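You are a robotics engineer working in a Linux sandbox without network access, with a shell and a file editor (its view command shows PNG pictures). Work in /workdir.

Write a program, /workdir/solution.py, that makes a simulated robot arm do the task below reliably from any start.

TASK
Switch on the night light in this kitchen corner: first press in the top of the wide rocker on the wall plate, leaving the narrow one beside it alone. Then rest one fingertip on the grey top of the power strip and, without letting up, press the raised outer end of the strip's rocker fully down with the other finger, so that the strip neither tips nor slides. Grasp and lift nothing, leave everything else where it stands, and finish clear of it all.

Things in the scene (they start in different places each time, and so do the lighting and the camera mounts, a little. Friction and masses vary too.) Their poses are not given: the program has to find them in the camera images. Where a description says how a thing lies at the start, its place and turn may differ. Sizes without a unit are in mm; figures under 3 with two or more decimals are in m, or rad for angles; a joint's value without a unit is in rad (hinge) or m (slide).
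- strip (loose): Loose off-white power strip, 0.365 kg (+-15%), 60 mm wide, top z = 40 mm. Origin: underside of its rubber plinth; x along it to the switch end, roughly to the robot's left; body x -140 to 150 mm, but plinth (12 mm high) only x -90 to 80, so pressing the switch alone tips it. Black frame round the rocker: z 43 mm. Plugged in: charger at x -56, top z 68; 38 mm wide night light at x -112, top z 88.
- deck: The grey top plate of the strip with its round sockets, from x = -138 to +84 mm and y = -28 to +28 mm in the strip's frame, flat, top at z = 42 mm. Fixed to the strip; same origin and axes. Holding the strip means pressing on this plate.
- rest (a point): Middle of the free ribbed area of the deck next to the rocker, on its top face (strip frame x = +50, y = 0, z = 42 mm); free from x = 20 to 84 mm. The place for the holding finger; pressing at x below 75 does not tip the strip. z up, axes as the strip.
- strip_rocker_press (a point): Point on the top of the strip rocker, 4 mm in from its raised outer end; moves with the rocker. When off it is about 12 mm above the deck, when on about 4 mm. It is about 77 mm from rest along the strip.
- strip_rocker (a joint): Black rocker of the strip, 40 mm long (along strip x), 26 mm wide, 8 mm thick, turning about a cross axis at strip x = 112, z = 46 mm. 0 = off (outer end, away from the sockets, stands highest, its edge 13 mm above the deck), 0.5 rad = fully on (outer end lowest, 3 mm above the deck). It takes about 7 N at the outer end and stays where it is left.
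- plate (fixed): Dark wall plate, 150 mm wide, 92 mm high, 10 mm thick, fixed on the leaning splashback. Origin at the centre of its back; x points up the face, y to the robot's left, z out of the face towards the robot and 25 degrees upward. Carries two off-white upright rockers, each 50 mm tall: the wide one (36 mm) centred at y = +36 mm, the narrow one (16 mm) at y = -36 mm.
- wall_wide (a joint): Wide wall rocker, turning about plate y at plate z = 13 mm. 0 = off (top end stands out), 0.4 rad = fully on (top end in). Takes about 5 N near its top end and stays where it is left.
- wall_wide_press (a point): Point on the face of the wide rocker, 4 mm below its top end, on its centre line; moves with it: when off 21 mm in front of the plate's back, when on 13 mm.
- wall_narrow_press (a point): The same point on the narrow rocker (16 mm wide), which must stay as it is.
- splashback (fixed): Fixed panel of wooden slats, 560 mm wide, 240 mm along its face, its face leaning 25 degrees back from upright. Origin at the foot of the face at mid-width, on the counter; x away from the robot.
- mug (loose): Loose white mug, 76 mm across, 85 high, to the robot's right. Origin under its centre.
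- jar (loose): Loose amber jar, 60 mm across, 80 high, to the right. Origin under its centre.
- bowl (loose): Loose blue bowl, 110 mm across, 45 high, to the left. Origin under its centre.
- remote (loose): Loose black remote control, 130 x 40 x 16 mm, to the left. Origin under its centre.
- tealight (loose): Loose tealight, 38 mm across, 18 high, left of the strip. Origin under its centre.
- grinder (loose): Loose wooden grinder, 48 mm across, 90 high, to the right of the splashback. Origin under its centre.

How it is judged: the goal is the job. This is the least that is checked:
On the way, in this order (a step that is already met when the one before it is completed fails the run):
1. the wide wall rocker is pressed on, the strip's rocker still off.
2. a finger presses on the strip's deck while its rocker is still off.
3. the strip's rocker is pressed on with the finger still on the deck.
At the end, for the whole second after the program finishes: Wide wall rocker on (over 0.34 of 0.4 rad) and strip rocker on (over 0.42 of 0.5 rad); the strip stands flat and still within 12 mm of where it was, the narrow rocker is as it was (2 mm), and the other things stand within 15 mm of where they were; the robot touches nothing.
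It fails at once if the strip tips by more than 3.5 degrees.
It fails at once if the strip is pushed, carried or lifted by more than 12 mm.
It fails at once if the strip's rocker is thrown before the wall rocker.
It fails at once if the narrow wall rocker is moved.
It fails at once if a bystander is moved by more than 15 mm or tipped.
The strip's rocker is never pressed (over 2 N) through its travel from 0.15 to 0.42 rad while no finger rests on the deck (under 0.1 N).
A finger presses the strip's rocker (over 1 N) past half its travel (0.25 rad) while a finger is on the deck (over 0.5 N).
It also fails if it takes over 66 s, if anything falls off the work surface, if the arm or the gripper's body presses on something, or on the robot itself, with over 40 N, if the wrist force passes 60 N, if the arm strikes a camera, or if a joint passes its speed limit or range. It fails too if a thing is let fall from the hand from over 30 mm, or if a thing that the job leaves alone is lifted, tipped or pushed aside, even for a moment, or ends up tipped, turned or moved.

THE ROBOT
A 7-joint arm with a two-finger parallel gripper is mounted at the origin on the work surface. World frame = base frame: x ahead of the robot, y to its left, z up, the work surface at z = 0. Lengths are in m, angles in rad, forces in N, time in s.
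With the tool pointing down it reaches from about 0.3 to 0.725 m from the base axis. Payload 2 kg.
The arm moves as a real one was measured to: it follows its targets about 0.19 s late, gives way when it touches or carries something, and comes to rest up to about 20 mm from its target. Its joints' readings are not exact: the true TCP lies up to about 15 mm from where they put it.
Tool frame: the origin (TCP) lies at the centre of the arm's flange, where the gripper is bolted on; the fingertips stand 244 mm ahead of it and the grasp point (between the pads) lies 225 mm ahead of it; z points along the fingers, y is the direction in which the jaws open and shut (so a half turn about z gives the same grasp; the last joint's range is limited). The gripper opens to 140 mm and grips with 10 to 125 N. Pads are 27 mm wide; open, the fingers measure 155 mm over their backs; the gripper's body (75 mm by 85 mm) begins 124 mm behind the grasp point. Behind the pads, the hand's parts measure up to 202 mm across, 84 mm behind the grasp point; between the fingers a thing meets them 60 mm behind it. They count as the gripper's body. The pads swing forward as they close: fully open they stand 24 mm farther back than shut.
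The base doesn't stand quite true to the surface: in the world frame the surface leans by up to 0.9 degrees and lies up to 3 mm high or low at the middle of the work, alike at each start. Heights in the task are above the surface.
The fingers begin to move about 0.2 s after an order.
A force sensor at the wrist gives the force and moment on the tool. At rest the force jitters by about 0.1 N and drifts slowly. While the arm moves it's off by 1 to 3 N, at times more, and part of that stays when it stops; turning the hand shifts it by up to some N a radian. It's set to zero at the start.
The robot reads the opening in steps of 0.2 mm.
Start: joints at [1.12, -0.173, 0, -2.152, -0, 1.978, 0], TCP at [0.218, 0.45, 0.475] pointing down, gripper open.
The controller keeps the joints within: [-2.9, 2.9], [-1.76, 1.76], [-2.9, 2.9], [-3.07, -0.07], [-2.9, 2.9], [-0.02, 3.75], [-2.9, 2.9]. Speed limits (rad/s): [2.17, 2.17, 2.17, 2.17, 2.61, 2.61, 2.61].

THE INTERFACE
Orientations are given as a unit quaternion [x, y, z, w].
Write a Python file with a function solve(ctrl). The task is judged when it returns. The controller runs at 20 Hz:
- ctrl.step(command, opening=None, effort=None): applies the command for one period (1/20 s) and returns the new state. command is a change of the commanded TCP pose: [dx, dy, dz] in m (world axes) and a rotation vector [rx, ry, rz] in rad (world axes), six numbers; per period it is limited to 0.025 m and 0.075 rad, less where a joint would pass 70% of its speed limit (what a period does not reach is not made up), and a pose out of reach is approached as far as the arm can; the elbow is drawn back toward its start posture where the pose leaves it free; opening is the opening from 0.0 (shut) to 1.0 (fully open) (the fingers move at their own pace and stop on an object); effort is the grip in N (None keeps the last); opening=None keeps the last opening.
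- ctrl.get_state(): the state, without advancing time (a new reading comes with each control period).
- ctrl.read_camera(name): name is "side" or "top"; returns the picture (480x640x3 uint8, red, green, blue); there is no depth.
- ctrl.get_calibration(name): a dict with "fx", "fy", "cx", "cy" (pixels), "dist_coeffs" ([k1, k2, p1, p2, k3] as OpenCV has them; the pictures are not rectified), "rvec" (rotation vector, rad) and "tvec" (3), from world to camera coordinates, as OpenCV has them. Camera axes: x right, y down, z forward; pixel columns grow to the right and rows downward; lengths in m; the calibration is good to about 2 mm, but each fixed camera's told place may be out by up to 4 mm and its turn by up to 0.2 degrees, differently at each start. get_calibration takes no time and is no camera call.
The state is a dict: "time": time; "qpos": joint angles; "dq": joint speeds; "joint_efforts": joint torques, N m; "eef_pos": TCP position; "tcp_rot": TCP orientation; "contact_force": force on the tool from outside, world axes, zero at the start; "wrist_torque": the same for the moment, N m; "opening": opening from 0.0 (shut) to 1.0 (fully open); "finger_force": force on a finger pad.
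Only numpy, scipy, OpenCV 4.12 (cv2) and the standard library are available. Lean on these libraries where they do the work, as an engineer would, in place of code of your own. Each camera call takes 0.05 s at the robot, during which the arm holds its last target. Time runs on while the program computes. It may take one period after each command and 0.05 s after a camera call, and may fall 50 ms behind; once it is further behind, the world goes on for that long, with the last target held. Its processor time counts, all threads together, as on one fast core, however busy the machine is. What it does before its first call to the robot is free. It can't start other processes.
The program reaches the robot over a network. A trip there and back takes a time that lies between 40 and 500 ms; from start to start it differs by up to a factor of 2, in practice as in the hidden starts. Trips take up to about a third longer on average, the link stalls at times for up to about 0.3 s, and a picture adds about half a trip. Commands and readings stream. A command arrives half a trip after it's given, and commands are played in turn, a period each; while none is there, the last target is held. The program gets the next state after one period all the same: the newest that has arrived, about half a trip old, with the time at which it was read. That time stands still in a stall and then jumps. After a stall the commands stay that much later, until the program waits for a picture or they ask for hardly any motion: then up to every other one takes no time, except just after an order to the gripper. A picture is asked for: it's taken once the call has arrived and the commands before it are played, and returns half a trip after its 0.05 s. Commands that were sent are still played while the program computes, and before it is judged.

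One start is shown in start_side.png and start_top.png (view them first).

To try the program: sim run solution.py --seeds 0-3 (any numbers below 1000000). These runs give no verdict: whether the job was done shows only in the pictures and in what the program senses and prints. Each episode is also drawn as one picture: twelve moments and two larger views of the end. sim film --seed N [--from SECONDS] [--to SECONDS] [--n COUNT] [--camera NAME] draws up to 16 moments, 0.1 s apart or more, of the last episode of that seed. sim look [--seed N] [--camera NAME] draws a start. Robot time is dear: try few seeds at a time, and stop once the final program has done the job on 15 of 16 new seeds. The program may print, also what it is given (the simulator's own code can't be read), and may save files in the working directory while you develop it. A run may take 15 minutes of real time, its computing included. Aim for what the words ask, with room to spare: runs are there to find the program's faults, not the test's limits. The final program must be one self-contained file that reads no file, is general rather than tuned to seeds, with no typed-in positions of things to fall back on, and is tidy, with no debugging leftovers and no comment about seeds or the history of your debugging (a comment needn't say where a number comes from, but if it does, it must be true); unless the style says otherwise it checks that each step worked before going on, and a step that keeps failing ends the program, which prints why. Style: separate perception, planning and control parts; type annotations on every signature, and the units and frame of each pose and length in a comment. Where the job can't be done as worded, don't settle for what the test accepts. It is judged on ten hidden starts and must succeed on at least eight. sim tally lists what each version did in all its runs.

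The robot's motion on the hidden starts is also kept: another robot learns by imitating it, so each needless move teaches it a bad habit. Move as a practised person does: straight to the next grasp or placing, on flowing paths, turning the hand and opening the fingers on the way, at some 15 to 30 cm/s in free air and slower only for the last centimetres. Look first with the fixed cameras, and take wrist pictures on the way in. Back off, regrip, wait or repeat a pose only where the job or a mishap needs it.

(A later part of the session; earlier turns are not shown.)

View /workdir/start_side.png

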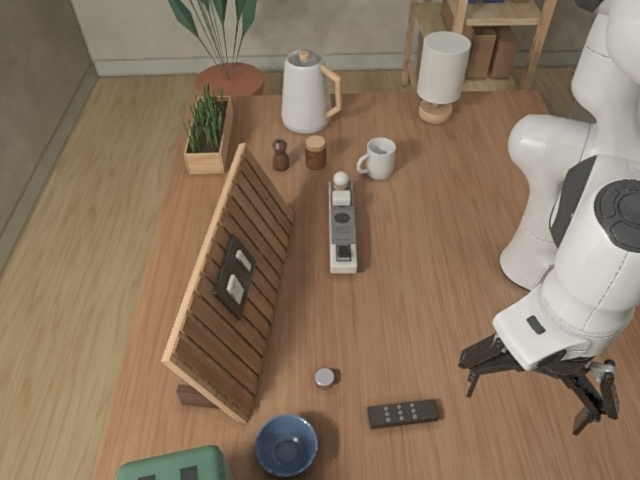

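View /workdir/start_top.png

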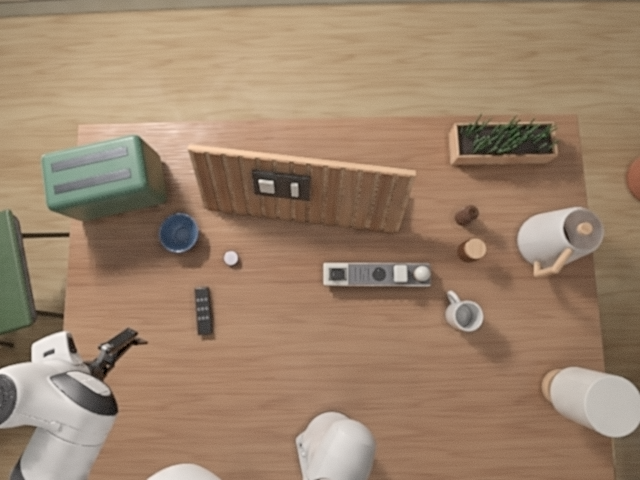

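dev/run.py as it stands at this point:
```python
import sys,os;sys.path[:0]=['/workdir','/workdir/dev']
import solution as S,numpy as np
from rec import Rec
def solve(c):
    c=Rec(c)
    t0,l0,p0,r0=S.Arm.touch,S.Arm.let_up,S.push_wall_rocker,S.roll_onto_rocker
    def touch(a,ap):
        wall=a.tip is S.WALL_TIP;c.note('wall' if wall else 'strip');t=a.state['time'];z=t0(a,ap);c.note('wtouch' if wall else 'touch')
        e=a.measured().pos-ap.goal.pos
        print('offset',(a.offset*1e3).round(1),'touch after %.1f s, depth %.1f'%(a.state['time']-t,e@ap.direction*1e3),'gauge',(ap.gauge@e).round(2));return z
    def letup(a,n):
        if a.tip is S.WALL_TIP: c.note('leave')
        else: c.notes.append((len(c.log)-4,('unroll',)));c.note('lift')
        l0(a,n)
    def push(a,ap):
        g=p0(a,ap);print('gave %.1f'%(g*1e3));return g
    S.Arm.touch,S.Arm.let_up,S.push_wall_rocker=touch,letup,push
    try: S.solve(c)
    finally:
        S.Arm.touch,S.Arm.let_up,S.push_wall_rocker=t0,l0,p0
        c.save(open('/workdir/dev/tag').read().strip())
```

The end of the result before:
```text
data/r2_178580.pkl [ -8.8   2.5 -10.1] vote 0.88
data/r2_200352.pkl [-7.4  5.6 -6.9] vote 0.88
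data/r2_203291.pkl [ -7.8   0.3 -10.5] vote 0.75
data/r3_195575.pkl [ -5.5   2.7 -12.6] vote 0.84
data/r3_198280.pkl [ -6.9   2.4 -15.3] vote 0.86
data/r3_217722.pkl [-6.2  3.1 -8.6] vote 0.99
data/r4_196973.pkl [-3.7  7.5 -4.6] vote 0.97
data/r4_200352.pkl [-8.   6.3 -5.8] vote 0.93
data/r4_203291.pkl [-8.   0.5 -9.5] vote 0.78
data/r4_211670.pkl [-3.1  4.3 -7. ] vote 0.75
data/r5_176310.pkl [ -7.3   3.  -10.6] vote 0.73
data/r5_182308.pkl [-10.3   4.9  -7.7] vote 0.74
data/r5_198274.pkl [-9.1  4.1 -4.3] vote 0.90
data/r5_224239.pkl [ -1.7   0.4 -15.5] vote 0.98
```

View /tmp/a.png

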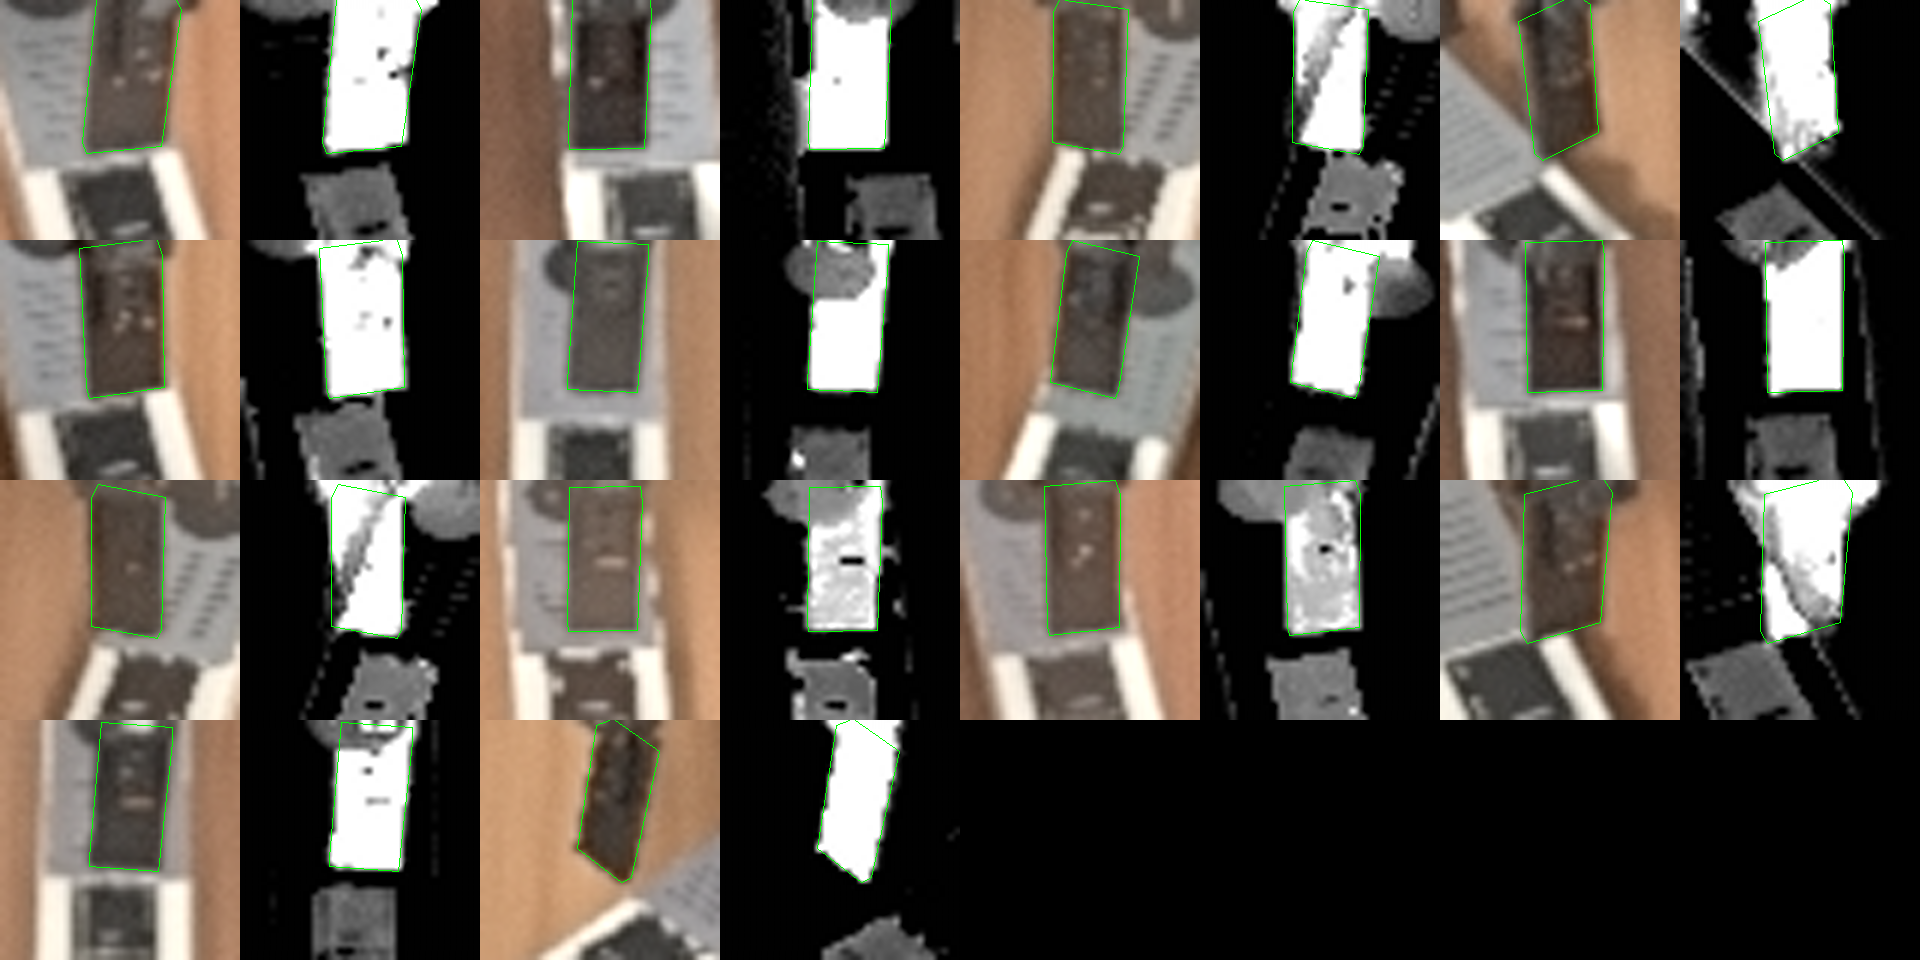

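```bash
cd /workdir && cat solution.py
```

```bash
cd /workdir && echo r6 > dev/tag; sim run dev/run.py --seeds 31,26,25 2>&1 | tail -80
```

```text
"""Switch on the night light: the wide wall rocker, then the rocker of the power strip.

Lengths are in m, angles in rad, forces in N and times in s. Frames:
  world  the robot's base: x ahead, y left, z up
  tool   the flange: z along the fingers, y across the jaws
  plate  centre of its back: x up the face, y to the left, z out of the face
  strip  underside of its plinth: x towards the switch end, z up

Neither the cameras' places nor the joint readings are exact, so the fingertips are
measured in the same pictures as the things they are to press and the errors cancel.
"""
from __future__ import annotations

from collections import deque
from dataclasses import dataclass, replace
from typing import Any, Callable, Iterator, Sequence

import cv2
import numpy as np
from scipy.interpolate import BPoly
from scipy.optimize import least_squares
from scipy.spatial.transform import Rotation

Array = np.ndarray
UP = np.array([0.0, 0.0, 1.0])


class StepFailed(Exception):
    """A step of the job did not work; the message says why."""


@dataclass(frozen=True)
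class Pose:
    """A frame's origin (m) and orientation, in the world frame."""

    pos: Array
    rot: Rotation

    def apply(self, points: Array | Sequence[float]) -> Array:
        """Points of this frame (m) in the world frame (m)."""
        return self.rot.apply(points) + self.pos

    def moved(self, by: Array) -> Pose:
        """This pose shifted by a vector (m, world)."""
        return Pose(self.pos + by, self.rot)


def unit(vector: Array) -> Array:
    """The direction of a vector."""
    return vector / np.linalg.norm(vector)


STROKE = 0.140  # m between the pads, fully open
PAD_THICKNESS = 0.0075  # m, tool y


def finger_reach(gap: float) -> float:
    """Tool z (m) of the fingertips at a gap (m) between the pads: they swing on an arc."""
    link, lean = 0.100, 0.0037  # m: the link's length, and its inward lean when shut
    return 0.244 - link + float(np.sqrt(link**2 - (gap / 2 - lean) ** 2))


# ======================================================================================
# Perception: flat-coloured models of the things are drawn and matched to the pictures
# ======================================================================================

Part = tuple[Array, int]  # corners (m, the thing's frame) of a convex solid, and its shade
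WOOD, WHITE, GREY, BLACK = (160, 115, 90), (200, 195, 185), (125, 122, 122), (66, 58, 54)
OVERSAMPLE = 4  # drawn pixels per camera pixel
WALL_LEAN = np.radians(25.0)
WALL_TRAVEL, STRIP_TRAVEL = 0.4, 0.5  # rad, from off to fully on
DECK_HEIGHT = 0.042  # m, strip z
WORK_CENTRE = np.array([0.51, 0.0, 0.0])  # m, world: middle of the arm's reach


@dataclass(frozen=True)
class Model:
    """A thing's solids in drawing order, each shade's rough RGB (0 is the background)
    and the corners (m, the thing's frame) of the region that is compared."""

    parts: list[Part]
    colours: Sequence[tuple[int, int, int]]
    window: Array


def box(x: Sequence[float], y: Sequence[float], z: Sequence[float]) -> Array:
    """Corners of the box with the given bounds (m); every second one is on top."""
    return np.array([[a, b, c] for a in x for b in y for c in z])


def tilted(corners: Array, pivot: Sequence[float], tilt: float, floor: float) -> Array:
    """A rocker's corners (m) tilted (rad) about y, put on its pivot (m, the thing's frame)
    and cut off below z = floor (m)."""
    corners = Rotation.from_euler("y", tilt).apply(corners) + pivot
    corners[:, 2] = np.maximum(corners[:, 2], floor)
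    return corners


def plate_model(angle: float = 0.0) -> Model:
    """The wall plate (m, plate frame) with its wide rocker at an angle (rad)."""
    narrow, wide = (tilted(box((-0.025, 0.025), (-half, half), (-0.004, 0.004)), (0, y, 0.013),
                           turn - WALL_TRAVEL / 2, 0.010)
                    for half, y, turn in ((0.008, -0.036, 0.0), (0.018, 0.036, angle)))
    parts = [(box((-0.046, 0.046), (-0.075, 0.075), (0, 0.010)), 1),
             (narrow, 2), (narrow[1::2], 3), (wide, 2), (wide[1::2], 4)]
    return Model(parts, (WOOD, BLACK, WHITE, WHITE, WHITE),
                 box((-0.056, 0.056), (-0.085, 0.085), (-0.003, 0.020)))


def strip_model(angle: float = 0.0) -> Model:
    """The switch half of the strip (m, strip frame) with its rocker at an angle (rad)."""
    turns = np.linspace(0, 2 * np.pi, 16, endpoint=False)
    socket = 0.018 * np.c_[np.cos(turns), np.sin(turns), 0 * turns] + DECK_HEIGHT * UP
    body = box((-0.140, 0.150), (-0.030, 0.030), (0.012, 0.040))
    deck = box((-0.138, 0.084), (-0.028, 0.028), (0.040, DECK_HEIGHT))
    frame = box((0.088, 0.136), (-0.017, 0.017), (0.040, 0.043))
    well = box((0.090, 0.133), (-0.014, 0.014), (0.043,))
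    switch, mark = (tilted(solid, (0.112, 0, 0.046), angle - STRIP_TRAVEL / 2, 0.040)
                    for solid in (box((-0.020, 0.020), (-0.013, 0.013), (-0.004, 0.004)),
                                  box((0.0117, 0.0127), (-0.005, 0.005), (0.004,))))
    parts = [(body, 1), (body[1::2], 2), (deck, 3), (socket, 4), (frame, 4), (well, 2),
             (switch, 4), (mark, 2)]
    return Model(parts, (WOOD, WHITE, WHITE, GREY, BLACK),
                 box((-0.025, 0.160), (-0.038, 0.038), (0.012, 0.045)))


def pad(inner: float, tip: float, side: int) -> Array:
    """Corners (m, tool frame) of the tapering pad on the +y or -y side, from its inner
    face's distance to the middle (m) and its tip's z (m)."""
    return np.vstack([box((-0.0125, 0.0125), (side * inner, side * (inner + thickness)), (z,))
                      for thickness, z in ((0.0055, tip), (0.009, tip - 0.06))])


def shut_fingers_model() -> Model:
    """The tips of the shut fingers (m, tool frame); their +x side may catch the light."""
    tip = finger_reach(0.0)
    pads = np.vstack([pad(0.0, tip, 1), pad(0.0, tip, -1)])
    return Model([(pads, 1), (pads[pads[:, 0] > 0], 2)], (WOOD, BLACK, BLACK),
                 box((-0.019, 0.019), (-0.014, 0.014), (tip - 0.027, tip + 0.007)))


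def open_finger_model(gap: float) -> Model:
    """The tip of the -y finger (m, tool frame) at a gap (m) between the pads."""
    inner, tip = gap / 2, finger_reach(gap)
    return Model([(pad(inner, tip, -1), 1)], (WOOD, BLACK),
                 box((-0.019, 0.019), (-inner - 0.014, -inner + 0.006), (tip - 0.027, tip + 0.007)))


def plate_pose(pos: Array, yaw: float) -> Pose:
    """The plate at a place (m, world), its splashback turned by yaw (rad) from facing -x."""
    return Pose(pos, Rotation.from_euler("ZY", [yaw, WALL_LEAN - np.pi / 2]))


def strip_pose(pos: Array, yaw: float) -> Pose:
    """The strip at a place (m, world), turned by yaw (rad) from pointing along +y."""
    return Pose(pos, Rotation.from_euler("Z", yaw + np.pi / 2))


class View:
    """One picture with its camera. `slip` (pixels) is added to every projection."""

    def __init__(self, image: Array, calibration: dict[str, Any], slip: float = 0.0) -> None:
        self.image = np.asarray(image, np.float32)
        self.calibration = calibration
        self.slip = np.array([0.0, slip])
        self.matrix = np.array([[calibration["fx"], 0, calibration["cx"]],
                                [0, calibration["fy"], calibration["cy"]], [0, 0, 1]], float)
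        self.distortion, self.rvec, self.tvec = (
            np.array(calibration[key], float) for key in ("dist_coeffs", "rvec", "tvec"))
        self.to_world = Rotation.from_rotvec(self.rvec).inv()
        self.centre = -self.to_world.apply(self.tvec)  # m, world

    def project(self, points: Array) -> Array:
        """Pixels of points (m, world)."""
        pixels = cv2.projectPoints(points.reshape(-1, 3), self.rvec, self.tvec, self.matrix,
                                   self.distortion)[0]
        return pixels[:, 0] + self.slip

    def ray(self, pixel: Array) -> Array:
        """Direction (world) in which a pixel looks."""
        plane = cv2.undistortPoints((pixel - self.slip).reshape(1, 1, 2), self.matrix,
                                    self.distortion)
        return unit(self.to_world.apply(np.append(plane, 1.0)))


class Patch:
    """The part of a picture that shows a model's window at a pose."""

    def __init__(self, view: View, model: Model, pose: Pose) -> None:
        self.view = view
        outline = view.project(pose.apply(model.window))
        self.corner = np.floor(outline.min(0)).astype(int) - 2
        self.size = np.ceil(outline.max(0)).astype(int) + 3 - self.corner
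        mask = np.zeros(self.size[::-1], np.uint8)
        cv2.fillConvexPoly(mask, cv2.convexHull(np.int32(np.round(outline - self.corner))), 1)
        self.mask = mask > 0
        self.pixels = self.cut(view.image)[self.mask]

    def cut(self, image: Array, margin: int = 0) -> Array:
        """This patch's rectangle of an image, widened by a margin (pixels)."""
        return cv2.getRectSubPix(image, (self.size + 2 * margin).tolist(),
                                 (self.corner + (self.size - 1) / 2).tolist())

    def draw(self, model: Model, pose: Pose, slip: float = 0.0) -> Array:
        """The share of each pixel that each shade covers, drawn `slip` pixels lower."""
        corners = self.view.project(pose.apply(np.vstack([c for c, _ in model.parts])))
        corners = (corners + [0, slip] - self.corner + 0.5) * OVERSAMPLE - 0.5
        corners = np.int32(np.round(corners * 16))
        shades = np.zeros(self.size[::-1] * OVERSAMPLE, np.uint8)
        for solid, shade in model.parts:
            cv2.fillConvexPoly(shades, cv2.convexHull(corners[:len(solid)]), shade, shift=4)
            corners = corners[len(solid):]
        cover = [cv2.resize((shades == shade) * np.uint8(255), self.size.tolist(),
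                            interpolation=cv2.INTER_AREA) for shade in range(len(model.colours))]
        return cv2.GaussianBlur(np.float32(cv2.merge(cover)) / 255, (3, 3), 0.6)

    def misfit(self, model: Model, pose: Pose, slip: float = 0.0) -> Array:
        """Drawing minus picture, each shade taking the colour that fits best."""
        return regress(self.draw(model, pose, slip)[self.mask], self.pixels).ravel()

    def misfit_over(self, empty: Array, model: Model, pose: Pose) -> Array:
        """The same with the picture `empty`, maybe in shadow, as the background. Warmth
        counts for more than brightness, which glints on the fingers upset."""
        mix = np.array([[1 / 6, 1 / 6, 1 / 6], [1, 0, -1]])
        clear, covered = np.hsplit(self.draw(model, pose)[self.mask], [1])
        channels = zip(mix @ self.cut(empty)[self.mask].T, mix @ self.pixels.T)
        return np.concatenate([regress(np.c_[covered, clear[:, 0] * behind], seen)
                               for behind, seen in channels])


def regress(basis: Array, values: Array) -> Array:
    """What is left of the values after a linear fit with the basis' columns."""
    basis = basis.astype(float)
    gram = basis.T @ basis + 1e-3 * np.eye(basis.shape[1])
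    return basis @ np.linalg.solve(gram, basis.T @ values) - values


def refine(misfit: Callable[[Array], Array], steps: Array) -> Array:
    """Least-squares fit from zero; steps are changes that move the drawing a little."""
    def scaled(x: Array) -> Array:
        return misfit(x * steps)

    def slopes(x: Array) -> Array:
        return np.column_stack([scaled(x + d) - scaled(x - d) for d in np.eye(len(x)) / 2])

    return steps * least_squares(scaled, np.zeros(len(steps)), slopes, x_scale=5.0, xtol=0.05,
                                 ftol=3e-3, max_nfev=7).x


def contrast(image: Array) -> Array:
    """Log brightness and warmth of an RGB image: both hold up under changes of light."""
    total = image.sum(axis=2) + 30
    return np.float32(np.dstack([np.log(total), 5 * (image[..., 0] - image[..., 2]) / total]))


def spot(view: View, model: Model, pose: Pose, margin: int, shrink: int) -> tuple[float, Array]:
    """Look for a model within a margin (pixels) of a pose, at 1/shrink of the resolution.

    Returns the correlation and the direction (world) in which the model's origin lies.
    """
    patch = Patch(view, model, pose)
    drawing = patch.draw(model, pose) @ np.float32(model.colours)
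    area, template = (
        contrast(cv2.resize(image, None, fx=1 / shrink, fy=1 / shrink,
                            interpolation=cv2.INTER_AREA))
        for image in (patch.cut(view.image, margin), drawing))
    _, score, _, place = cv2.minMaxLoc(cv2.matchTemplate(area, template, cv2.TM_CCOEFF_NORMED))
    return score, view.ray(view.project(pose.pos)[0] + np.multiply(place, shrink) - margin)


def locate(name: str, top: View, side: View, model: Model,
           place: Callable[[Array, float], Pose], height: float) -> tuple[Pose, float]:
    """Find a thing whose origin is at about a height (m, world z).

    Returns its pose, true to the side picture, and the top picture's slip (pixels): the
    disagreement between the two cameras that no choice of depth explains.
    """
    yaws = np.radians(np.arange(-70, 71, 10))
    found = [spot(top, model, place(WORK_CENTRE + height * UP, yaw), 150, 3) for yaw in yaws]
    best = int(np.argmax([score for score, _ in found]))
    (top_score, top_ray), yaw = found[best], yaws[best]
    if top_score < 0.55:
        raise StepFailed(f"cannot see the {name} from above")
    pos = top.centre + top_ray * (height - top.centre[2]) / top_ray[2]

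    patch = Patch(top, model, place(pos, yaw))
    change = refine(lambda x: patch.misfit(model, place(pos + [*x[:2], 0], yaw + x[2])),
                    np.array([0.002, 0.002, 0.03]))
    pos, yaw = pos + [*change[:2], 0], yaw + change[2]

    top_ray = unit(pos - top.centre)
    side_score, side_ray = spot(side, model, place(pos, yaw), 30, 1)
    if side_score < 0.3:
        raise StepFailed(f"cannot see the {name} from the side")
    depths = np.linalg.lstsq(np.c_[side_ray, -top_ray], top.centre - side.centre, rcond=None)[0]
    pos = side.centre + depths[0] * side_ray
    slip = (top.project(top.centre + top_ray) - top.project(pos))[0, 1]

    above, beside = (Patch(view, model, place(pos, yaw)) for view in (top, side))

    def misfit(x: Array) -> Array:
        pose = place(pos + x[:3], yaw + x[3])
        return np.r_[above.misfit(model, pose, slip + x[4]), beside.misfit(model, pose)]

    change = refine(misfit, np.array([0.002, 0.002, 0.002, 0.02, 0.8]))
    if abs(slip + change[4]) > 8:
        raise StepFailed(f"the cameras disagree on where the {name} is")
    return place(pos + change[:3], yaw + change[3]), float(slip + change[4])


def finger_likeness(picture: Array, empty: Array) -> Array:
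    """Per pixel, from +1 (dark like a finger) to -1 (like the empty scene, maybe shaded)."""
    def distance(colour: Array, dimmest: float, brightest: float) -> Array:
        gain = (picture * colour).sum(-1) / ((colour * colour).sum(-1) + 1)
        return np.linalg.norm(picture - gain.clip(dimmest, brightest)[..., None] * colour, axis=-1)
< truncated lines 316-422 >
...n the world frame."""

    lookout: Pose  # tip pose (m) at which the fingers are looked at
    goal: Pose  # tip pose (m) on the surface
    direction: Array  # of the last, straight stretch
    gauge: Array  # 1/m: turns a way off that line into shares of what is tolerated


def plan_wall(plate: Pose) -> Approach:
    """Square onto the wide rocker. The hand heads straight out from the base, since the
    wrist is nearly straight here and any other heading would swing the whole arm."""
    pos = plate.apply(WALL_SPOT)
    heading = np.arctan2(pos[1], pos[0])
    hand = Rotation.from_euler("ZYZ", [heading, np.pi / 2 + WALL_PITCH, np.pi + WALL_TWIST])
    goal = Pose(pos, hand)
    upward, leftward, outward = plate.rot.apply(np.eye(3))
    return Approach(goal.moved(0.05 * outward), goal, -outward,
                    np.array([upward / 0.0025, leftward / 0.005]))


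def plan_strip(strip: Pose, camera: Array) -> Approach:
    """Onto the deck, jaws along the strip and the -y finger raised over the rocker.

    The line of approach is the line of sight of the side camera (m, world), so the fingers
    land in the right place although that camera cannot tell how far away they are.
    """
    hand = strip.rot * Rotation.from_euler("ZX", [-np.pi / 2, np.pi + REST_ROLL])
    goal = Pose(strip.apply([REST_X, 0.0, DECK_HEIGHT]), hand)
    sight = unit(strip.apply([PRESS_X, 0.0, DECK_HEIGHT + 0.02]) - camera)
    onto_deck = np.eye(3) - np.outer(sight, UP) / sight[2]
    along, across, _ = strip.rot.apply(np.eye(3))
    return Approach(goal.moved(0.05 * UP - 0.025 * sight), goal, sight,
                    np.array([along / 0.0015, across / 0.004]) @ onto_deck)


def ease(periods: int) -> Array:
    """Share of the way made after each period, speeding up and slowing down smoothly."""
    ramp = np.hanning(RAMP_PERIODS + 2)[1:-1]
    speeds = np.convolve(np.ones(periods - RAMP_PERIODS + 1), ramp)
    return np.cumsum(speeds) / speeds.sum()


def glide(start: Pose, goal: Pose, via: Sequence[Array], turn_after: int) -> Iterator[Pose]:
    """One tip pose per period along a Bezier curve with inner control points (m, world).
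    The hand starts to turn after the given number of periods."""
    points = BPoly(np.array([start.pos, *via, goal.pos])[:, None], [0, 1])(np.linspace(0, 1, 100))
    lengths = np.r_[0, np.cumsum(np.linalg.norm(np.diff(points, axis=0), axis=1))]
    turn = (goal.rot * start.rot.inv()).as_rotvec()
    periods = RAMP_PERIODS + round(max(lengths[-1] / CRUISE_SPEED / PERIOD,
                                       turn_after + np.linalg.norm(turn) / TURN_SPEED / PERIOD))
    for way, turned in zip(ease(periods), np.r_[np.zeros(turn_after), ease(periods - turn_after)]):
        pos = np.array([np.interp(way * lengths[-1], lengths, axis) for axis in points.T])
        yield Pose(pos, Rotation.from_rotvec(turned * turn) * start.rot)


# ======================================================================================
# Control
# ======================================================================================

TRIES = 3
LAG_PERIODS = 6  # from giving a command to seeing its effect
CREEP_SPEED, APPROACH_SPEED = 0.016, 0.09  # m/s: onto a surface, and at most towards it
TOUCH_FORCE, BUMP_FORCE = 1.0, 12.0  # N: on the pads, and on anything else
ARM_STIFFNESS = np.array([900.0, 900.0, 1400.0])  # N/m at the fingertips, along world axes
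SENSOR_ORIGIN = np.array([0.0, 0.0, -0.14])  # m, tool: the point the moments refer to
HAND_MOMENT = 2.15  # N m: the weight of the hand held level, about that point

WALL_FORCE = 14.0  # N: more than the wall rocker ever needs
WALL_STOP_RISE = 4.5  # N: a sudden rise that marks its stop
WALL_GIVE = (0.0045, 0.015)  # m it gives, depending on the place pressed

HOLD_FORCE = 30.0  # N on the strip, both fingers together
ROCKER_FORCE = 5.0  # N: the pressing finger has met the strip's rocker
STRIP_STOP_RISE = 2.4  # N: a sudden rise that marks its stop
LEAST_MEETING_ROLL = np.radians(7.0)  # of the hand, when that finger meets the rocker
FULL_ROLL = np.radians(5.0)  # of the hand from there until the rocker is fully on
ROLL_SPEED, SLOW_ROLL_SPEED = np.radians(4.0), np.radians(1.3)  # rad/s


class Servo:
    """Turns errors into steps, allowing for the steps whose effect is not yet seen."""

    def __init__(self) -> None:
        self.pending: deque[Array] = deque([np.zeros(3)], maxlen=LAG_PERIODS)

    def step(self, error: Array) -> Array:
        """This period's share of an error (m, world)."""
        self.pending.append(0.25 * (error - np.sum(self.pending, axis=0)))
        return self.pending[-1]


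class Arm:
    """Commands and measures the pose (world) of `tip`, a point (m) of the tool frame."""

    def __init__(self, ctrl: Any) -> None:
        self.ctrl = ctrl
        self.tip = WALL_TIP
        self.offset = np.zeros(3)  # m, world: true place minus the joints' reading
        self.state = ctrl.get_state()
        self.stalled = False
        self.target = self.flange()  # as commanded, without the offset

    def flange(self) -> Pose:
        """The flange's latest measured pose."""
        state = self.ctrl.get_state()
        return Pose(state["eef_pos"] + self.offset, Rotation.from_quat(state["tcp_rot"]))

    def measured(self) -> Pose:
        """The tip's latest measured pose."""
        flange = self.flange()
        return Pose(flange.apply(self.tip), flange.rot)

    def commanded(self) -> Pose:
        """The tip pose last commanded."""
        return Pose(self.target.apply(self.tip) + self.offset, self.target.rot)

    def wrench(self) -> Array:
        """Force (N) and moment (N m) on the tool in world axes, less the hand's own weight."""
        weight = HAND_MOMENT * np.cross(self.measured().rot.apply(UP), -UP)
        return np.r_[self.state["contact_force"], self.state["wrist_torque"] - weight]

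    def touching(self) -> bool:
        """Whether a pad presses on something."""
        return 2 * self.state["finger_force"] > TOUCH_FORCE

    def command(self, pose: Pose, gap: float | None = None) -> None:
        """Command a tip pose, and optionally a gap (m) between the pads, for one period."""
        target = Pose(pose.pos - self.offset - pose.rot.apply(self.tip), pose.rot)
        change = np.r_[target.pos - self.target.pos,
                       (target.rot * self.target.rot.inv()).as_rotvec()]
        state = self.ctrl.step(change, None if gap is None else gap / STROKE)
        self.stalled = state["time"] <= self.state["time"]
        self.state, self.target = state, target

    def nudge(self, shift: Array, turn: Array | Sequence[float] = (0, 0, 0)) -> None:
        """Shift (m) the command and turn it (rad) about the tip, in world axes. If the
        link stalls, hold still until it is back and the late commands have caught up."""
        pose = self.commanded()
        self.command(Pose(pose.pos + shift, Rotation.from_rotvec(turn) * pose.rot))
        late = 0  # periods
        while self.stalled or late:
            late += 1 if self.stalled else -1
            self.command(self.commanded())

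    def travel(self, goal: Pose, via: Sequence[Array] = (), gap: float | None = None) -> None:
        """Glide to a tip pose and come to rest. The hand turns and takes up a new gap (m)
        on the way; if it starts from touching something, only once it is clear."""
        wait = 6 if self.touching() else 0  # periods
        for period, pose in enumerate(glide(self.commanded(), goal, via, wait)):
            self.command(pose, gap if period >= 1.5 * wait else None)
        for _ in range(round(1.5 / PERIOD)):
            before = self.measured().pos
            self.nudge(np.zeros(3))
            if np.linalg.norm(self.measured().pos - before) < 0.02 * PERIOD:
                break

    def touch(self, approach: Approach) -> Array:
        """Merge onto the line of approach and follow it until the fingers touch, creeping
        at the end and only when on the line. Returns the wrench from just before."""
        def to_go() -> tuple[float, Array]:
            way = approach.goal.pos - self.measured().pos
            return way @ approach.direction, way - (way @ approach.direction) * approach.direction

        steer, advances = Servo(), [0.0]  # m, one per period
        readings = deque([self.wrench()], maxlen=10)
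        first_ahead, first_aside = to_go()  # m
        turn = (approach.goal.rot * self.measured().rot.inv()).as_rotvec()
        merge = np.r_[ease(RAMP_PERIODS + 4), np.ones(round(8.0 / PERIOD))]
        for merged, share in zip(merge, np.diff(merge, prepend=0)):
            if self.touching():
                return np.median(readings, axis=0)
            readings.append(self.wrench())
            if np.linalg.norm((readings[-1] - readings[0])[:3]) > BUMP_FORCE:
                raise StepFailed("the hand ran into something")
            ahead, aside = to_go()  # m
            if ahead < -0.03:
                raise StepFailed("the fingers met nothing where the surface was seen")
            room = min(ahead - sum(advances[-LAG_PERIODS:]), first_ahead - sum(advances) + 0.003)
            speed = np.clip(3.5 * (room - 0.003), CREEP_SPEED, APPROACH_SPEED)
            if room < 0.008:
                speed *= np.clip(2 - np.abs(approach.gauge @ aside).max(), 0, 1)
            advances.append(min(speed * PERIOD, advances[-1] + 0.001))
            correction = steer.step(aside - (1 - merged) * first_aside)
            self.nudge(advances[-1] * approach.direction + correction, share * turn)
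        raise StepFailed("the fingers could not be brought onto their line of approach")

    def let_up(self, periods: int) -> None:
        """Take the push off without sliding: bring the command back to where the tip is."""
        way = self.measured().pos - self.commanded().pos
        for _ in range(periods):
            self.command(self.commanded().moved(way / periods))


def rise(loads: Sequence[float]) -> float:
    """How far (N) the latest of a series of loads, one per period, stand above those before."""
    return float(np.mean(loads[-2:]) - np.median(loads[-16:]))


def push_wall_rocker(arm: Arm, approach: Approach) -> float:
    """Push the rocker up to its stop, slowing towards it; returns how far (m) it gave."""
    zero = arm.touch(approach)
    first, loads = arm.measured().pos, []
    for _ in range(round(4.0 / PERIOD)):
        gave = (arm.measured().pos - first) @ approach.direction
        loads.append((zero - arm.wrench())[:3] @ approach.direction)
        if loads[-1] > WALL_FORCE or (gave > WALL_GIVE[0] and rise(loads) > WALL_STOP_RISE):
            arm.let_up(4)
            return gave
        speed = np.interp(gave, (0.001, 0.004), (CREEP_SPEED, CREEP_SPEED / 2))
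        arm.nudge(speed * PERIOD * approach.direction)
    raise StepFailed("the wall rocker's stop was not felt")


def rocker_load(arm: Arm, wrench: Array, axis: Array) -> float:
    """The pressing finger's force (N), from a wrench's moment about the holding fingertip
    around the strip's cross axis (world)."""
    lever = arm.measured().rot.apply(REST_TIP - SENSOR_ORIGIN)
    return (np.cross(lever, wrench[:3]) - wrench[3:]) @ axis / (PRESS_X - REST_X)


def roll_onto_rocker(arm: Arm, approach: Approach, axis: Array) -> bool:
    """Rest one finger on the deck and roll the hand about it, around the strip's cross axis
    (world), until the other has the rocker at its stop. Returns whether the roll got there."""
    zero = arm.touch(approach)
    hold = Servo()
    loads = [0.0]  # N, one per period
    meeting_roll, arrived = LEAST_MEETING_ROLL, False
    for _ in range(round(9.0 / PERIOD)):
        wrench = arm.wrench() - zero
        loads.append(rocker_load(arm, wrench, axis))
        roll = np.arcsin(-arm.measured().rot.apply([0, 1, 0])[2])
        if loads[-1] > ROCKER_FORCE and roll < REST_ROLL - FULL_ROLL / 2:
            meeting_roll = max(meeting_roll, roll)
        progress = (meeting_roll - roll) / FULL_ROLL
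        arrived = (progress > 0.85 and rise(loads) > STRIP_STOP_RISE) or progress > 1.22
        if arrived:
            break
        speed = ROLL_SPEED if progress < 0.3 else SLOW_ROLL_SPEED
        held = wrench[2] > 0.6 * HOLD_FORCE
        arm.nudge(hold.step((wrench[:3] - HOLD_FORCE * UP) / ARM_STIFFNESS),
                  held * speed * PERIOD * axis)
    for _ in range(4):  # the pressing finger lets go first
        arm.nudge(np.zeros(3), -FULL_ROLL / 5 * axis)
    arm.let_up(6)
    return bool(arrived)


def persist(step: Callable[[int], Any], back_off: Callable[[], None]) -> Any:
    """Try a step, which is told the number of its earlier tries, until it works."""
    for earlier in range(TRIES):
        try:
            return step(earlier)
        except StepFailed as why:
            print(f"try {earlier + 1} of {TRIES} failed: {why}")
            back_off()
            last = why
    raise last


def switch_wall(arm: Arm, eyes: Eyes, approach: Approach) -> None:
    """From the lookout, press the wide wall rocker on."""
    def step(earlier: int) -> None:
        top, side = eyes.look("top", eyes.top_slip), eyes.look("side")
        if earlier and eyes.wall_angle(side) > 0.85 * WALL_TRAVEL:
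            return
        arm.offset += eyes.fingers_at_wall(top, side, arm.flange())
        gave = push_wall_rocker(arm, approach)
        if not WALL_GIVE[0] < gave < WALL_GIVE[1]:
            raise StepFailed(f"the wall rocker gave {1000 * gave:.1f} mm, which is not its travel")

    persist(step, lambda: arm.travel(approach.lookout))


def switch_strip(arm: Arm, eyes: Eyes, approach: Approach) -> None:
    """From the lookout, hold the strip, press its rocker on and lift the hand clear."""
    def step(_: int) -> None:
        arm.offset += eyes.fingers_at_strip(eyes.look("side"), arm.flange(), STRIP_GAP)
        arrived = roll_onto_rocker(arm, approach, eyes.strip.rot.apply([0, 1, 0]))
        arm.travel(arm.commanded().moved(FINISH_HEIGHT * UP))
        if not arrived:
            raise StepFailed("the hand could not be rolled down onto the strip's rocker")
        if not eyes.strip_is_on(eyes.look("side")):
            raise StepFailed("the strip's rocker still looks off")

    persist(step, lambda: arm.travel(approach.lookout))


def solve(ctrl: Any) -> None:
    """Do the job, or print why it could not be done."""
    cv2.setNumThreads(1)
    arm = Arm(ctrl)
    try:
        eyes = persist(lambda _: Eyes(ctrl), lambda: None)
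        wall, strip = plan_wall(eyes.plate), plan_strip(eyes.strip, eyes.side.centre)
        arm.travel(wall.lookout, gap=0.0)
        switch_wall(arm, eyes, wall)
        arm.tip = REST_TIP
        via = [arm.commanded().pos - 0.07 * wall.direction, strip.lookout.pos + 0.04 * UP]
        arm.travel(strip.lookout, via, STRIP_GAP)
        switch_strip(arm, eyes, strip)
    except StepFailed as why:
        print(f"Stopped: {why}.")
    else:
        print("Both rockers are on.")
```

```text
seed 31: ran (20.12 s, 0.33 s of it while the program computed)
  peaks (forces smoothed over 0.04 s; joint_speed as a share of its limit): {'wrist_N': 29.83, 'joint_speed': 0.4}
  printed:
    offset [-8.7  1.3 -1.9] touch after 2.2 s, depth -0.8 gauge [-0.08 -0.07]
    gave 7.2
    offset [-8.8  5.1 -5.2] touch after 3.0 s, depth 8.5 gauge [-0.05 -0.07]
    Both rockers are on.
    saved r6 198274
seed 26: ran (21.67 s, 0.33 s of it while the program computed)
  peaks (forces smoothed over 0.04 s; joint_speed as a share of its limit): {'wrist_N': 33.02, 'joint_speed': 0.29}
  printed:
    offset [ -3.2  -1.3 -13.8] touch after 2.0 s, depth 0.2 gauge [ 0.06 -0.02]
    gave 8.5
    offset [ -1.7   0.5 -15.7] touch after 3.5 s, depth 12.5 gauge [ 0.22 -0.05]
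    Both rockers are on.
    saved r6 224239
seed 25: ran (3.53 s, 1.27 s of it while the program computed)
  peaks (forces smoothed over 0.04 s; joint_speed as a share of its limit): {'wrist_N': 0.03, 'joint_speed': 0.0}
  printed:
    try 1 of 3 failed: cannot see the power strip from above
    try 2 of 3 failed: cannot see the power strip from above
    try 3 of 3 failed: cannot see the power strip from above
    Stopped: cannot see the power strip from above.
    saved r6 219983
seed 26 drawn, picture: /workdir/pics/film_30_26.png
seed 31 drawn, picture: /workdir/pics/film_30_31.png
3 run
```

```bash
cd /workdir && OMP_NUM_THREADS=1 python3 dev/rep.py data/r6* 2>&1 | tail -30; sed -n 310,425p solution.py
```

View /workdir/pics/film_30_26.png

```text
r6_198274.pkl side [0.59 0.93] q4 -2.97 q6 3.13 wallF 6.9/16 ang 0.40 roll0 12.8 meet 7.3 travel 4.59 over 0.25 R 11.5->17.2 deck>13 lat 0.39 slid [ 0.01 -0.  ] mark 13.3
data/r6_219983.pkl no touch
r6_224239.pkl side [0.85 0.92] q4 -2.58 q6 3.06 wallF 5.6/13 ang 0.36 roll0 12.0 meet 7.8 travel 5.17 over 0.24 R 10.1->16.3 deck>14 lat 0.41 slid [ 0.06 -0.05] mark 12.5

def finger_likeness(picture: Array, empty: Array) -> Array:
    """Per pixel, from +1 (dark like a finger) to -1 (like the empty scene, maybe shaded)."""
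    def distance(colour: Array, dimmest: float, brightest: float) -> Array:
        gain = (picture * colour).sum(-1) / ((colour * colour).sum(-1) + 1)
        return np.linalg.norm(picture - gain.clip(dimmest, brightest)[..., None] * colour, axis=-1)

    lead = distance(empty, 0.65, 1.3) - distance(np.float32(BLACK), 0.3, 1.6)
    return np.float32(np.clip(lead / 15, -1, 1))


def locate_fingers(pictures: Sequence[tuple[View, Array]], model: Model, flange: Pose,
                   axes: Array) -> Array:
    """How far (m, world) the fingertips are from where a flange pose puts them.

    `pictures` pairs each view with its picture of the empty scene, and the rows of `axes`
    are the directions (world) that the views can tell.
    """
    margin = 18  # pixels
    tip = flange.apply(model.window.mean(0))
    ticks = np.linspace(-0.024, 0.024, 25)  # m
    shifts = np.stack(np.meshgrid(*[ticks] * len(axes)), -1).reshape(-1, len(axes)) @ axes
    votes = np.zeros(len(shifts))
    for view, empty in pictures:
        patch = Patch(view, model, flange)
        template = np.float32(1 - 2 * patch.draw(model, flange)[..., 0]) * patch.mask
        likeness = finger_likeness(patch.cut(view.image, margin), patch.cut(empty, margin))
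        match = cv2.matchTemplate(likeness, template / np.abs(template).sum(), cv2.TM_CCORR)
        slopes = (view.project(tip + 0.01 * np.eye(3)) - view.project(tip)) / 0.01
        column, row = np.int32(np.round(shifts @ slopes) + margin).clip(0, 2 * margin).T
        votes += match[row, column] / len(pictures)
    if votes.max() < 0.3:
        raise StepFailed("cannot see the fingertips")

    rough = shifts[np.argmax(votes)]
    patches = [(Patch(view, model, flange.moved(rough)), empty) for view, empty in pictures]

    def misfit(x: Array) -> Array:
        pose = flange.moved(rough + x @ axes)
        return np.concatenate([patch.misfit_over(empty, model, pose) for patch, empty in patches])

    return rough + refine(misfit, np.full(len(axes), 0.0015)) @ axes


def rocker_angle(view: View, model_at: Callable[[float], Model], pose: Pose, window: Array,
                 angles: Sequence[float]) -> float:
    """Which of a rocker's angles (rad) best explains a window (m, the thing's frame)."""
    patch = Patch(view, replace(model_at(0.0), window=window), pose)
    return float(min(angles, key=lambda a: np.sum(patch.misfit(model_at(a), pose) ** 2)))


class Eyes:
    """The fixed cameras, and the poses (world) of plate and strip in their first pictures."""

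    def __init__(self, ctrl: Any) -> None:
        self.ctrl = ctrl
        self.top, self.side = self.look("top"), self.look("side")
        self.plate, self.top_slip = locate("wall plate", self.top, self.side, plate_model(),
                                           plate_pose, 0.13)
        self.strip, _ = locate("power strip", self.top, self.side, strip_model(), strip_pose, 0.0)

    def look(self, camera: str, slip: float = 0.0) -> View:
        """Take a picture."""
        return View(self.ctrl.read_camera(camera), self.ctrl.get_calibration(camera), slip)

    def fingers_at_wall(self, top: View, side: View, flange: Pose) -> Array:
        """Error (m, world) of a flange pose, from the shut fingers in both pictures."""
        pictures = [(top, self.top.image), (side, self.side.image)]
        return locate_fingers(pictures, shut_fingers_model(), flange, np.eye(3))

    def fingers_at_strip(self, side: View, flange: Pose, gap: float) -> Array:
        """The same at a gap (m), but only across the side camera's line of sight, as the
        arm hides the fingers from above."""
        sight = unit(flange.apply(finger_reach(gap) * UP) - side.centre)
        across = unit(np.cross(sight, UP))
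        return locate_fingers([(side, self.side.image)], open_finger_model(gap), flange,
                              np.array([across, np.cross(sight, across)]))

    def wall_angle(self, side: View) -> float:
        """Angle (rad) of the wide wall rocker in a side picture."""
        window = box((-0.035, 0.035), (0.008, 0.064), (0.008, 0.024))
        return rocker_angle(side, plate_model, self.plate, window, np.linspace(0, WALL_TRAVEL, 11))

    def strip_is_on(self, side: View) -> bool:
        """Whether the strip's rocker looks more on than off in a side picture."""
        window = box((0.080, 0.145), (-0.024, 0.024), (0.040, 0.050))
        return rocker_angle(side, strip_model, self.strip, window, (0.0, STRIP_TRAVEL)) > 0


# ======================================================================================
# Planning: where the fingertips go. A tip pose is the place (m, world) of a chosen point
# on the fingertips together with the orientation of the tool.
# ======================================================================================

PERIOD = 0.05  # s
CRUISE_SPEED, TURN_SPEED = 0.27, 0.7  # m/s and rad/s in free air
RAMP_PERIODS = 10  # to speed up or slow down

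WALL_TIP = np.array([0.0125, -0.004, finger_reach(0.0)])  # m, tool: the leading corner
WALL_SPOT = np.array([0.019, 0.036, 0.0208])  # m, plate: on the wide rocker's face when off
WALL_PITCH = np.radians(54.0)  # below level; any steeper and the wrist hides the fingertips
WALL_TWIST = np.radians(30.0)  # about the fingers: turns the wrist's lug out of the top view

REST_X, PRESS_X = 0.037, 0.1265  # m, strip x: the edges of the pads that bear on deck and rocker
STRIP_GAP = PRESS_X - REST_X - PAD_THICKNESS  # m between the pads
REST_TIP = np.array([0.0, STRIP_GAP / 2 + PAD_THICKNESS, finger_reach(STRIP_GAP)])  # m, tool
REST_ROLL = np.radians(12.5)  # keeps the pressing finger clear of the raised rocker
FINISH_HEIGHT = 0.13  # m above the deck


@dataclass(frozen=True)
class Approach:
    """A way onto a surface, all in the world frame."""

    lookout: Pose  # tip pose (m) at which the fingers are looked at
    goal: Pose  # tip pose (m) on the surface
```

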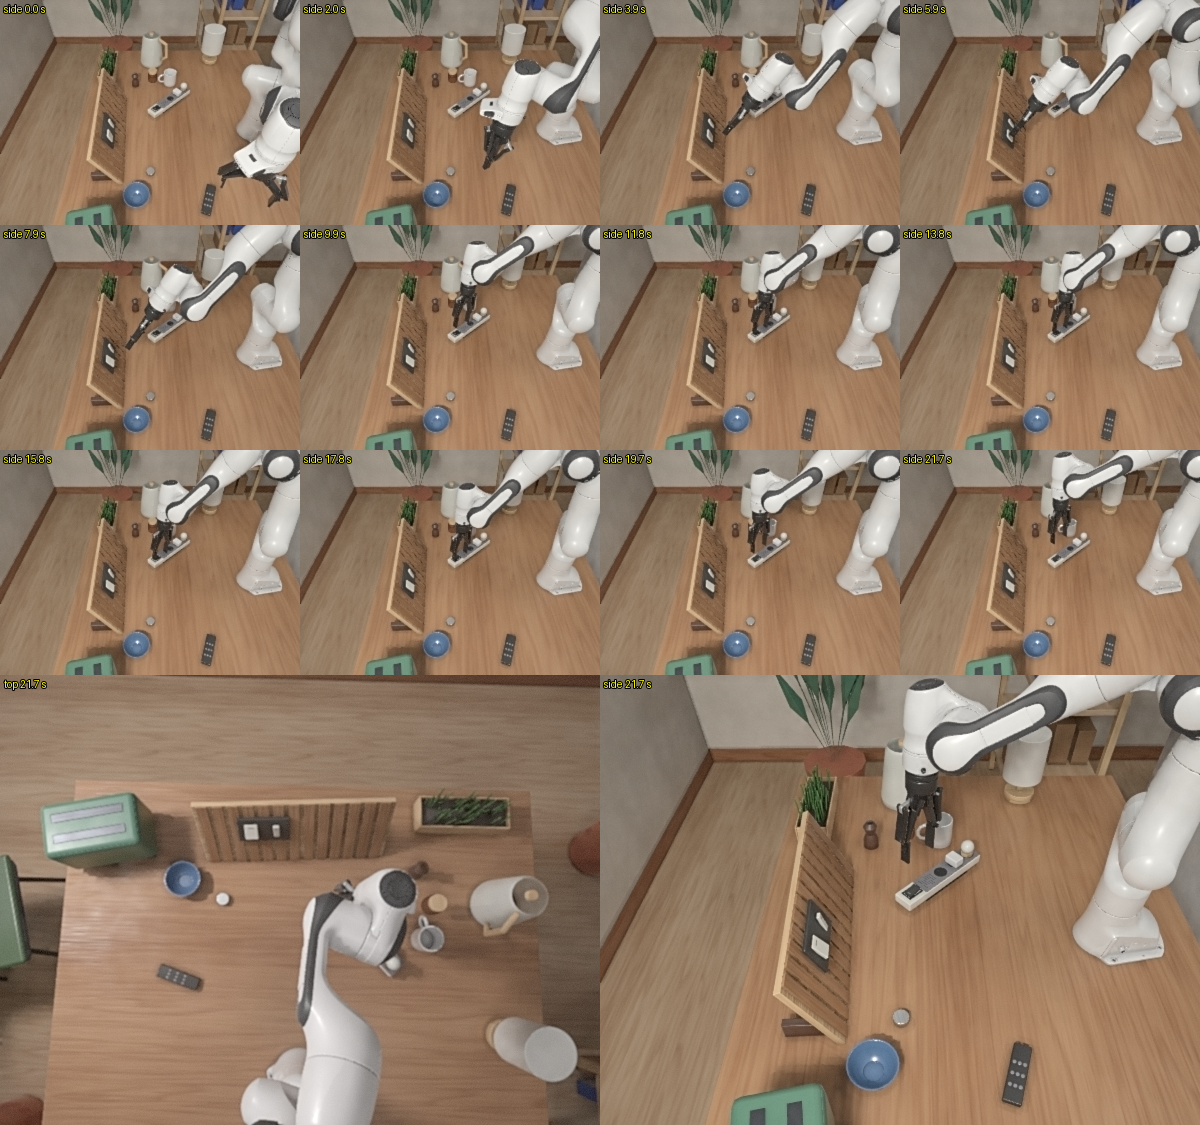

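```bash
cd /workdir && cat dev/rep.py; cat dev/t5.py; cat dev/run.py; OMP_NUM_THREADS=1 python3 dev/rep.py data/r4* data/r5* 2>&1 | tail -30
```

```text
import sys;sys.path[:0]=['dev','.']
from t6 import *
from dataclasses import replace
from percep import ortho
np.set_printoptions(suppress=True,linewidth=250,precision=2)
for f in sys.argv[1:]:
    d=pickle.load(open(f,'rb'));L=[s for _,_,s in d['log']];N={a[0]:i for i,a in d['notes']}
    if 'touch' not in N: print(f,'no touch');continue
    sc=[];sp=S.spot
    def spot(v,m,p,mg,sh):
        r=sp(v,m,p,mg,sh)
        if sh==1: sc.append(r[0])
        return r
    S.spot=spot;e=S.Eyes(C(d));S.spot=sp
    V=[S.View(p[1],d['cal']['side']) for p in d['pics'] if p[0]=='side'];Q=np.array([s['qpos'] for s in L])
    sh=[]
    for v,a in((V[0],0),(V[-1],.5)):
        m=S.strip_model(a);p=S.Patch(v,replace(m,window=S.box((0.080, 0.16), (-0.036, 0.036), (0.030, 0.050))),e.strip)
        sh.append(S.refine(lambda x:p.misfit(m,e.strip.moved(e.strip.rot.apply([*x,0]))),np.array([.001,.001])))
    r=Rot.from_euler('y',.25);P=S.Pose(e.strip.apply(r.apply([0,0,.004])+[.112,0,.046]),e.strip.rot*r);xs=np.arange(.003,.017,.00025);mark=xs[np.argmax(ortho(V[-1],P,xs,np.arange(-.004,.004,.00025)).mean((0,2)))]*1e3
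    R=Rot.from_quat([s['tcp_rot'] for s in L]);F=np.array([s['contact_force'] for s in L]);M=np.array([s['wrist_torque'] for s in L]);ff=2*np.array([s['finger_force'] for s in L])
    t=N['touch'];u=N['unroll'];F=F-np.median(F[t-11:t-1],0);M=M-np.median(M[t-11:t-1],0);ax=e.strip.rot.apply([0,1,0]);z=R.apply([0,0,1])
    x=(np.cross(R.apply(S.REST_TIP-S.SENSOR_ORIGIN),F)-M+2.15*np.cross(z-z[t],[0,0,-1]))@ax/.0895;roll=np.degrees(np.arcsin(-R.apply([0,1,0])[:,2]))
    c=t+np.argmax((x[t:]>5)&(roll[t:]<10));lat=(np.linalg.norm(F[t:u,:2],axis=1)/(F[t:u,2]+3.6)).max()
    print(f[5:],'side',np.array(sc),'q4 %.2f q6 %.2f'%(Q[:,3].min(),Q[:,5].max()),'wallF %.1f/%.0f ang %.2f'%(np.median(ff[N['wtouch']:N['leave']]),ff[:N['strip']].max(),e.wall_angle(V[-1])),
      'roll0 %.1f meet %.1f travel %.2f over %.2f'%(roll[t],roll[c],roll[c]-roll[u-1],roll[u-1]-roll[u:u+14].min()),'R %.1f->%.1f deck>%.0f lat %.2f'%(np.median(x[c:u]),x[u:u+5].max(),(F[:,2]-x)[c:u+3].min(),lat),'slid',(sh[1]-sh[0])*1e3,'mark %.1f'%mark)
import sys;sys.path[:0]=['dev','.']
from common import *
np.set_printoptions(suppress=True,linewidth=200,precision=3)
W,H=1500,330;ims=[]
for f in sys.argv[1:]:
    d=pickle.load(open(f,'rb'));L=[s for _,_,s in d['log']];N={a[0]:i for i,a in d['notes']}
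    R=Rot.from_quat([s['tcp_rot'] for s in L]);F=np.array([s['contact_force'] for s in L]);M=np.array([s['wrist_torque'] for s in L])
    t=N['touch'];e=N['unroll']+6;F=F-np.median(F[t-11:t-1],0);M=M-np.median(M[t-11:t-1],0)
    y=-R[t].apply([0,1,0]);S=Rot.from_euler('z',np.arctan2(y[1],y[0]));ax=S.apply([0,1,0])
    roll=np.degrees(np.arcsin(-R.apply([0,1,0])[:,2]));gap=L[t]['opening']*.14;tip=np.array([0,gap/2+.0075,.237])
    z=R.apply([0,0,1]);g=2.15*np.cross(z-z[t],[0,0,-1])@ax
    I=np.arange(t,e);J=I[roll[I]>9.2]
    b=(M@ax-g-np.cross(R.apply(tip),F)@ax);A=np.c_[np.cross(z,F)@ax,F[:,2]];c=np.linalg.lstsq(A[J],b[J])[0];print(f,c,(b-A@c)[J].std())
    r=R.apply(tip+[0,0,.14]);Rr=-(M@ax-g-np.cross(r,F)@ax)/(gap+.0075)
    Fv=F*[0,0,1];raw=-(M@ax-g-np.cross(r,Fv)@ax)/(gap+.0075)
    P=S.inv().apply(R.apply(tip)+np.array([s['eef_pos'] for s in L]));P=(P-P[t])*1e3
    im=np.full((H,W,3),255,np.uint8)
    for v in range(-10,25,5): cv2.line(im,(0,int(H-(v+10)*9.5)),(W,int(H-(v+10)*9.5)),(200,200,200))
    for sig,col in((Rr,(0,0,255)),(raw,(255,0,0)),(roll,(0,0,0)),(P[:,0]*5,(0,160,0)),(P[:,2]*10,(0,160,160))):
        cv2.polylines(im,[np.int32(np.c_[(I-t)*12,H-(sig[I]+10)*9.5])],False,col,1,cv2.LINE_AA)
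    for k in('stop','unroll'):
        if k in N: cv2.line(im,((N[k]-1-t)*12,0),((N[k]-1-t)*12,H),(150,150,150))
    cv2.putText(im,f,(5,15),0,.5,(0,0,0));ims.append(im)
cv2.imwrite('/tmp/a.png',np.vstack(ims))
import sys,os;sys.path[:0]=['/workdir','/workdir/dev']
import solution as S,numpy as np
from rec import Rec
def solve(c):
    c=Rec(c)
    t0,l0,p0,r0=S.Arm.touch,S.Arm.let_up,S.push_wall_rocker,S.roll_onto_rocker
    def touch(a,ap):
        wall=a.tip is S.WALL_TIP;c.note('wall' if wall else 'strip');t=a.state['time'];z=t0(a,ap);c.note('wtouch' if wall else 'touch')
        e=a.measured().pos-ap.goal.pos
        print('offset',(a.offset*1e3).round(1),'touch after %.1f s, depth %.1f'%(a.state['time']-t,e@ap.direction*1e3),'gauge',(ap.gauge@e).round(2));return z
    def letup(a,n):
        if a.tip is S.WALL_TIP: c.note('leave')
        else: c.notes.append((len(c.log)-4,('unroll',)));c.note('lift')
        l0(a,n)
    def push(a,ap):
        g=p0(a,ap);print('gave %.1f'%(g*1e3));return g
    S.Arm.touch,S.Arm.let_up,S.push_wall_rocker=touch,letup,push
    try: S.solve(c)
    finally:
        S.Arm.touch,S.Arm.let_up,S.push_wall_rocker=t0,l0,p0
        c.save(open('/workdir/dev/tag').read().strip())
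r4_196973.pkl side [0.67 0.87] q4 -2.75 q6 3.11 wallF 7.9/18 ang 0.40 roll0 12.7 meet 7.5 travel 4.85 over 0.19 R 11.1->18.1 deck>12 lat 0.40 slid [-0.37 -0.12] mark 12.0
r4_200352.pkl side [0.73 0.87] q4 -2.64 q6 3.08 wallF 7.5/16 ang 0.40 roll0 12.9 meet 7.4 travel 4.77 over 0.15 R 10.4->16.8 deck>14 lat 0.32 slid [ 0. -0.] mark 11.8
r4_203291.pkl side [0.79 0.94] q4 -2.58 q6 3.07 wallF 6.9/15 ang 0.40 roll0 13.6 meet 7.3 travel 4.93 over 0.19 R 9.2->15.1 deck>15 lat 0.27 slid [-0.08 -0.04] mark 12.0
r4_211670.pkl side [0.82 0.95] q4 -2.81 q6 3.13 wallF 6.9/16 ang 0.36 roll0 13.0 meet 7.3 travel 4.88 over 0.30 R 9.5->16.5 deck>13 lat 0.33 slid [-0. -0.] mark 12.0
r5_176310.pkl side [0.58 0.92] q4 -2.69 q6 3.09 wallF 7.5/15 ang 0.40 roll0 12.3 meet 7.3 travel 5.03 over 0.14 R 10.1->15.9 deck>14 lat 0.27 slid [-0.02  0.01] mark 12.5
r5_182308.pkl side [0.91 0.92] q4 -3.02 q6 3.14 wallF 7.1/18 ang 0.40 roll0 13.1 meet 7.4 travel 4.75 over 0.32 R 8.8->16.0 deck>14 lat 0.29 slid [ 0.14 -0.15] mark 12.3
r5_198274.pkl side [0.59 0.93] q4 -2.97 q6 3.15 wallF 10.0/22 ang 0.40 roll0 13.2 meet 7.8 travel 5.92 over 0.37 R 7.3->14.6 deck>16 lat 0.55 slid [ 0.01 -0.  ] mark 13.3
r5_224239.pkl side [0.85 0.92] q4 -2.58 q6 3.05 wallF 10.8/14 ang 0.36 roll0 12.0 meet 7.8 travel 4.92 over 0.25 R 9.5->14.7 deck>16 lat 0.43 slid [-0.05 -0.16] mark 12.5
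```

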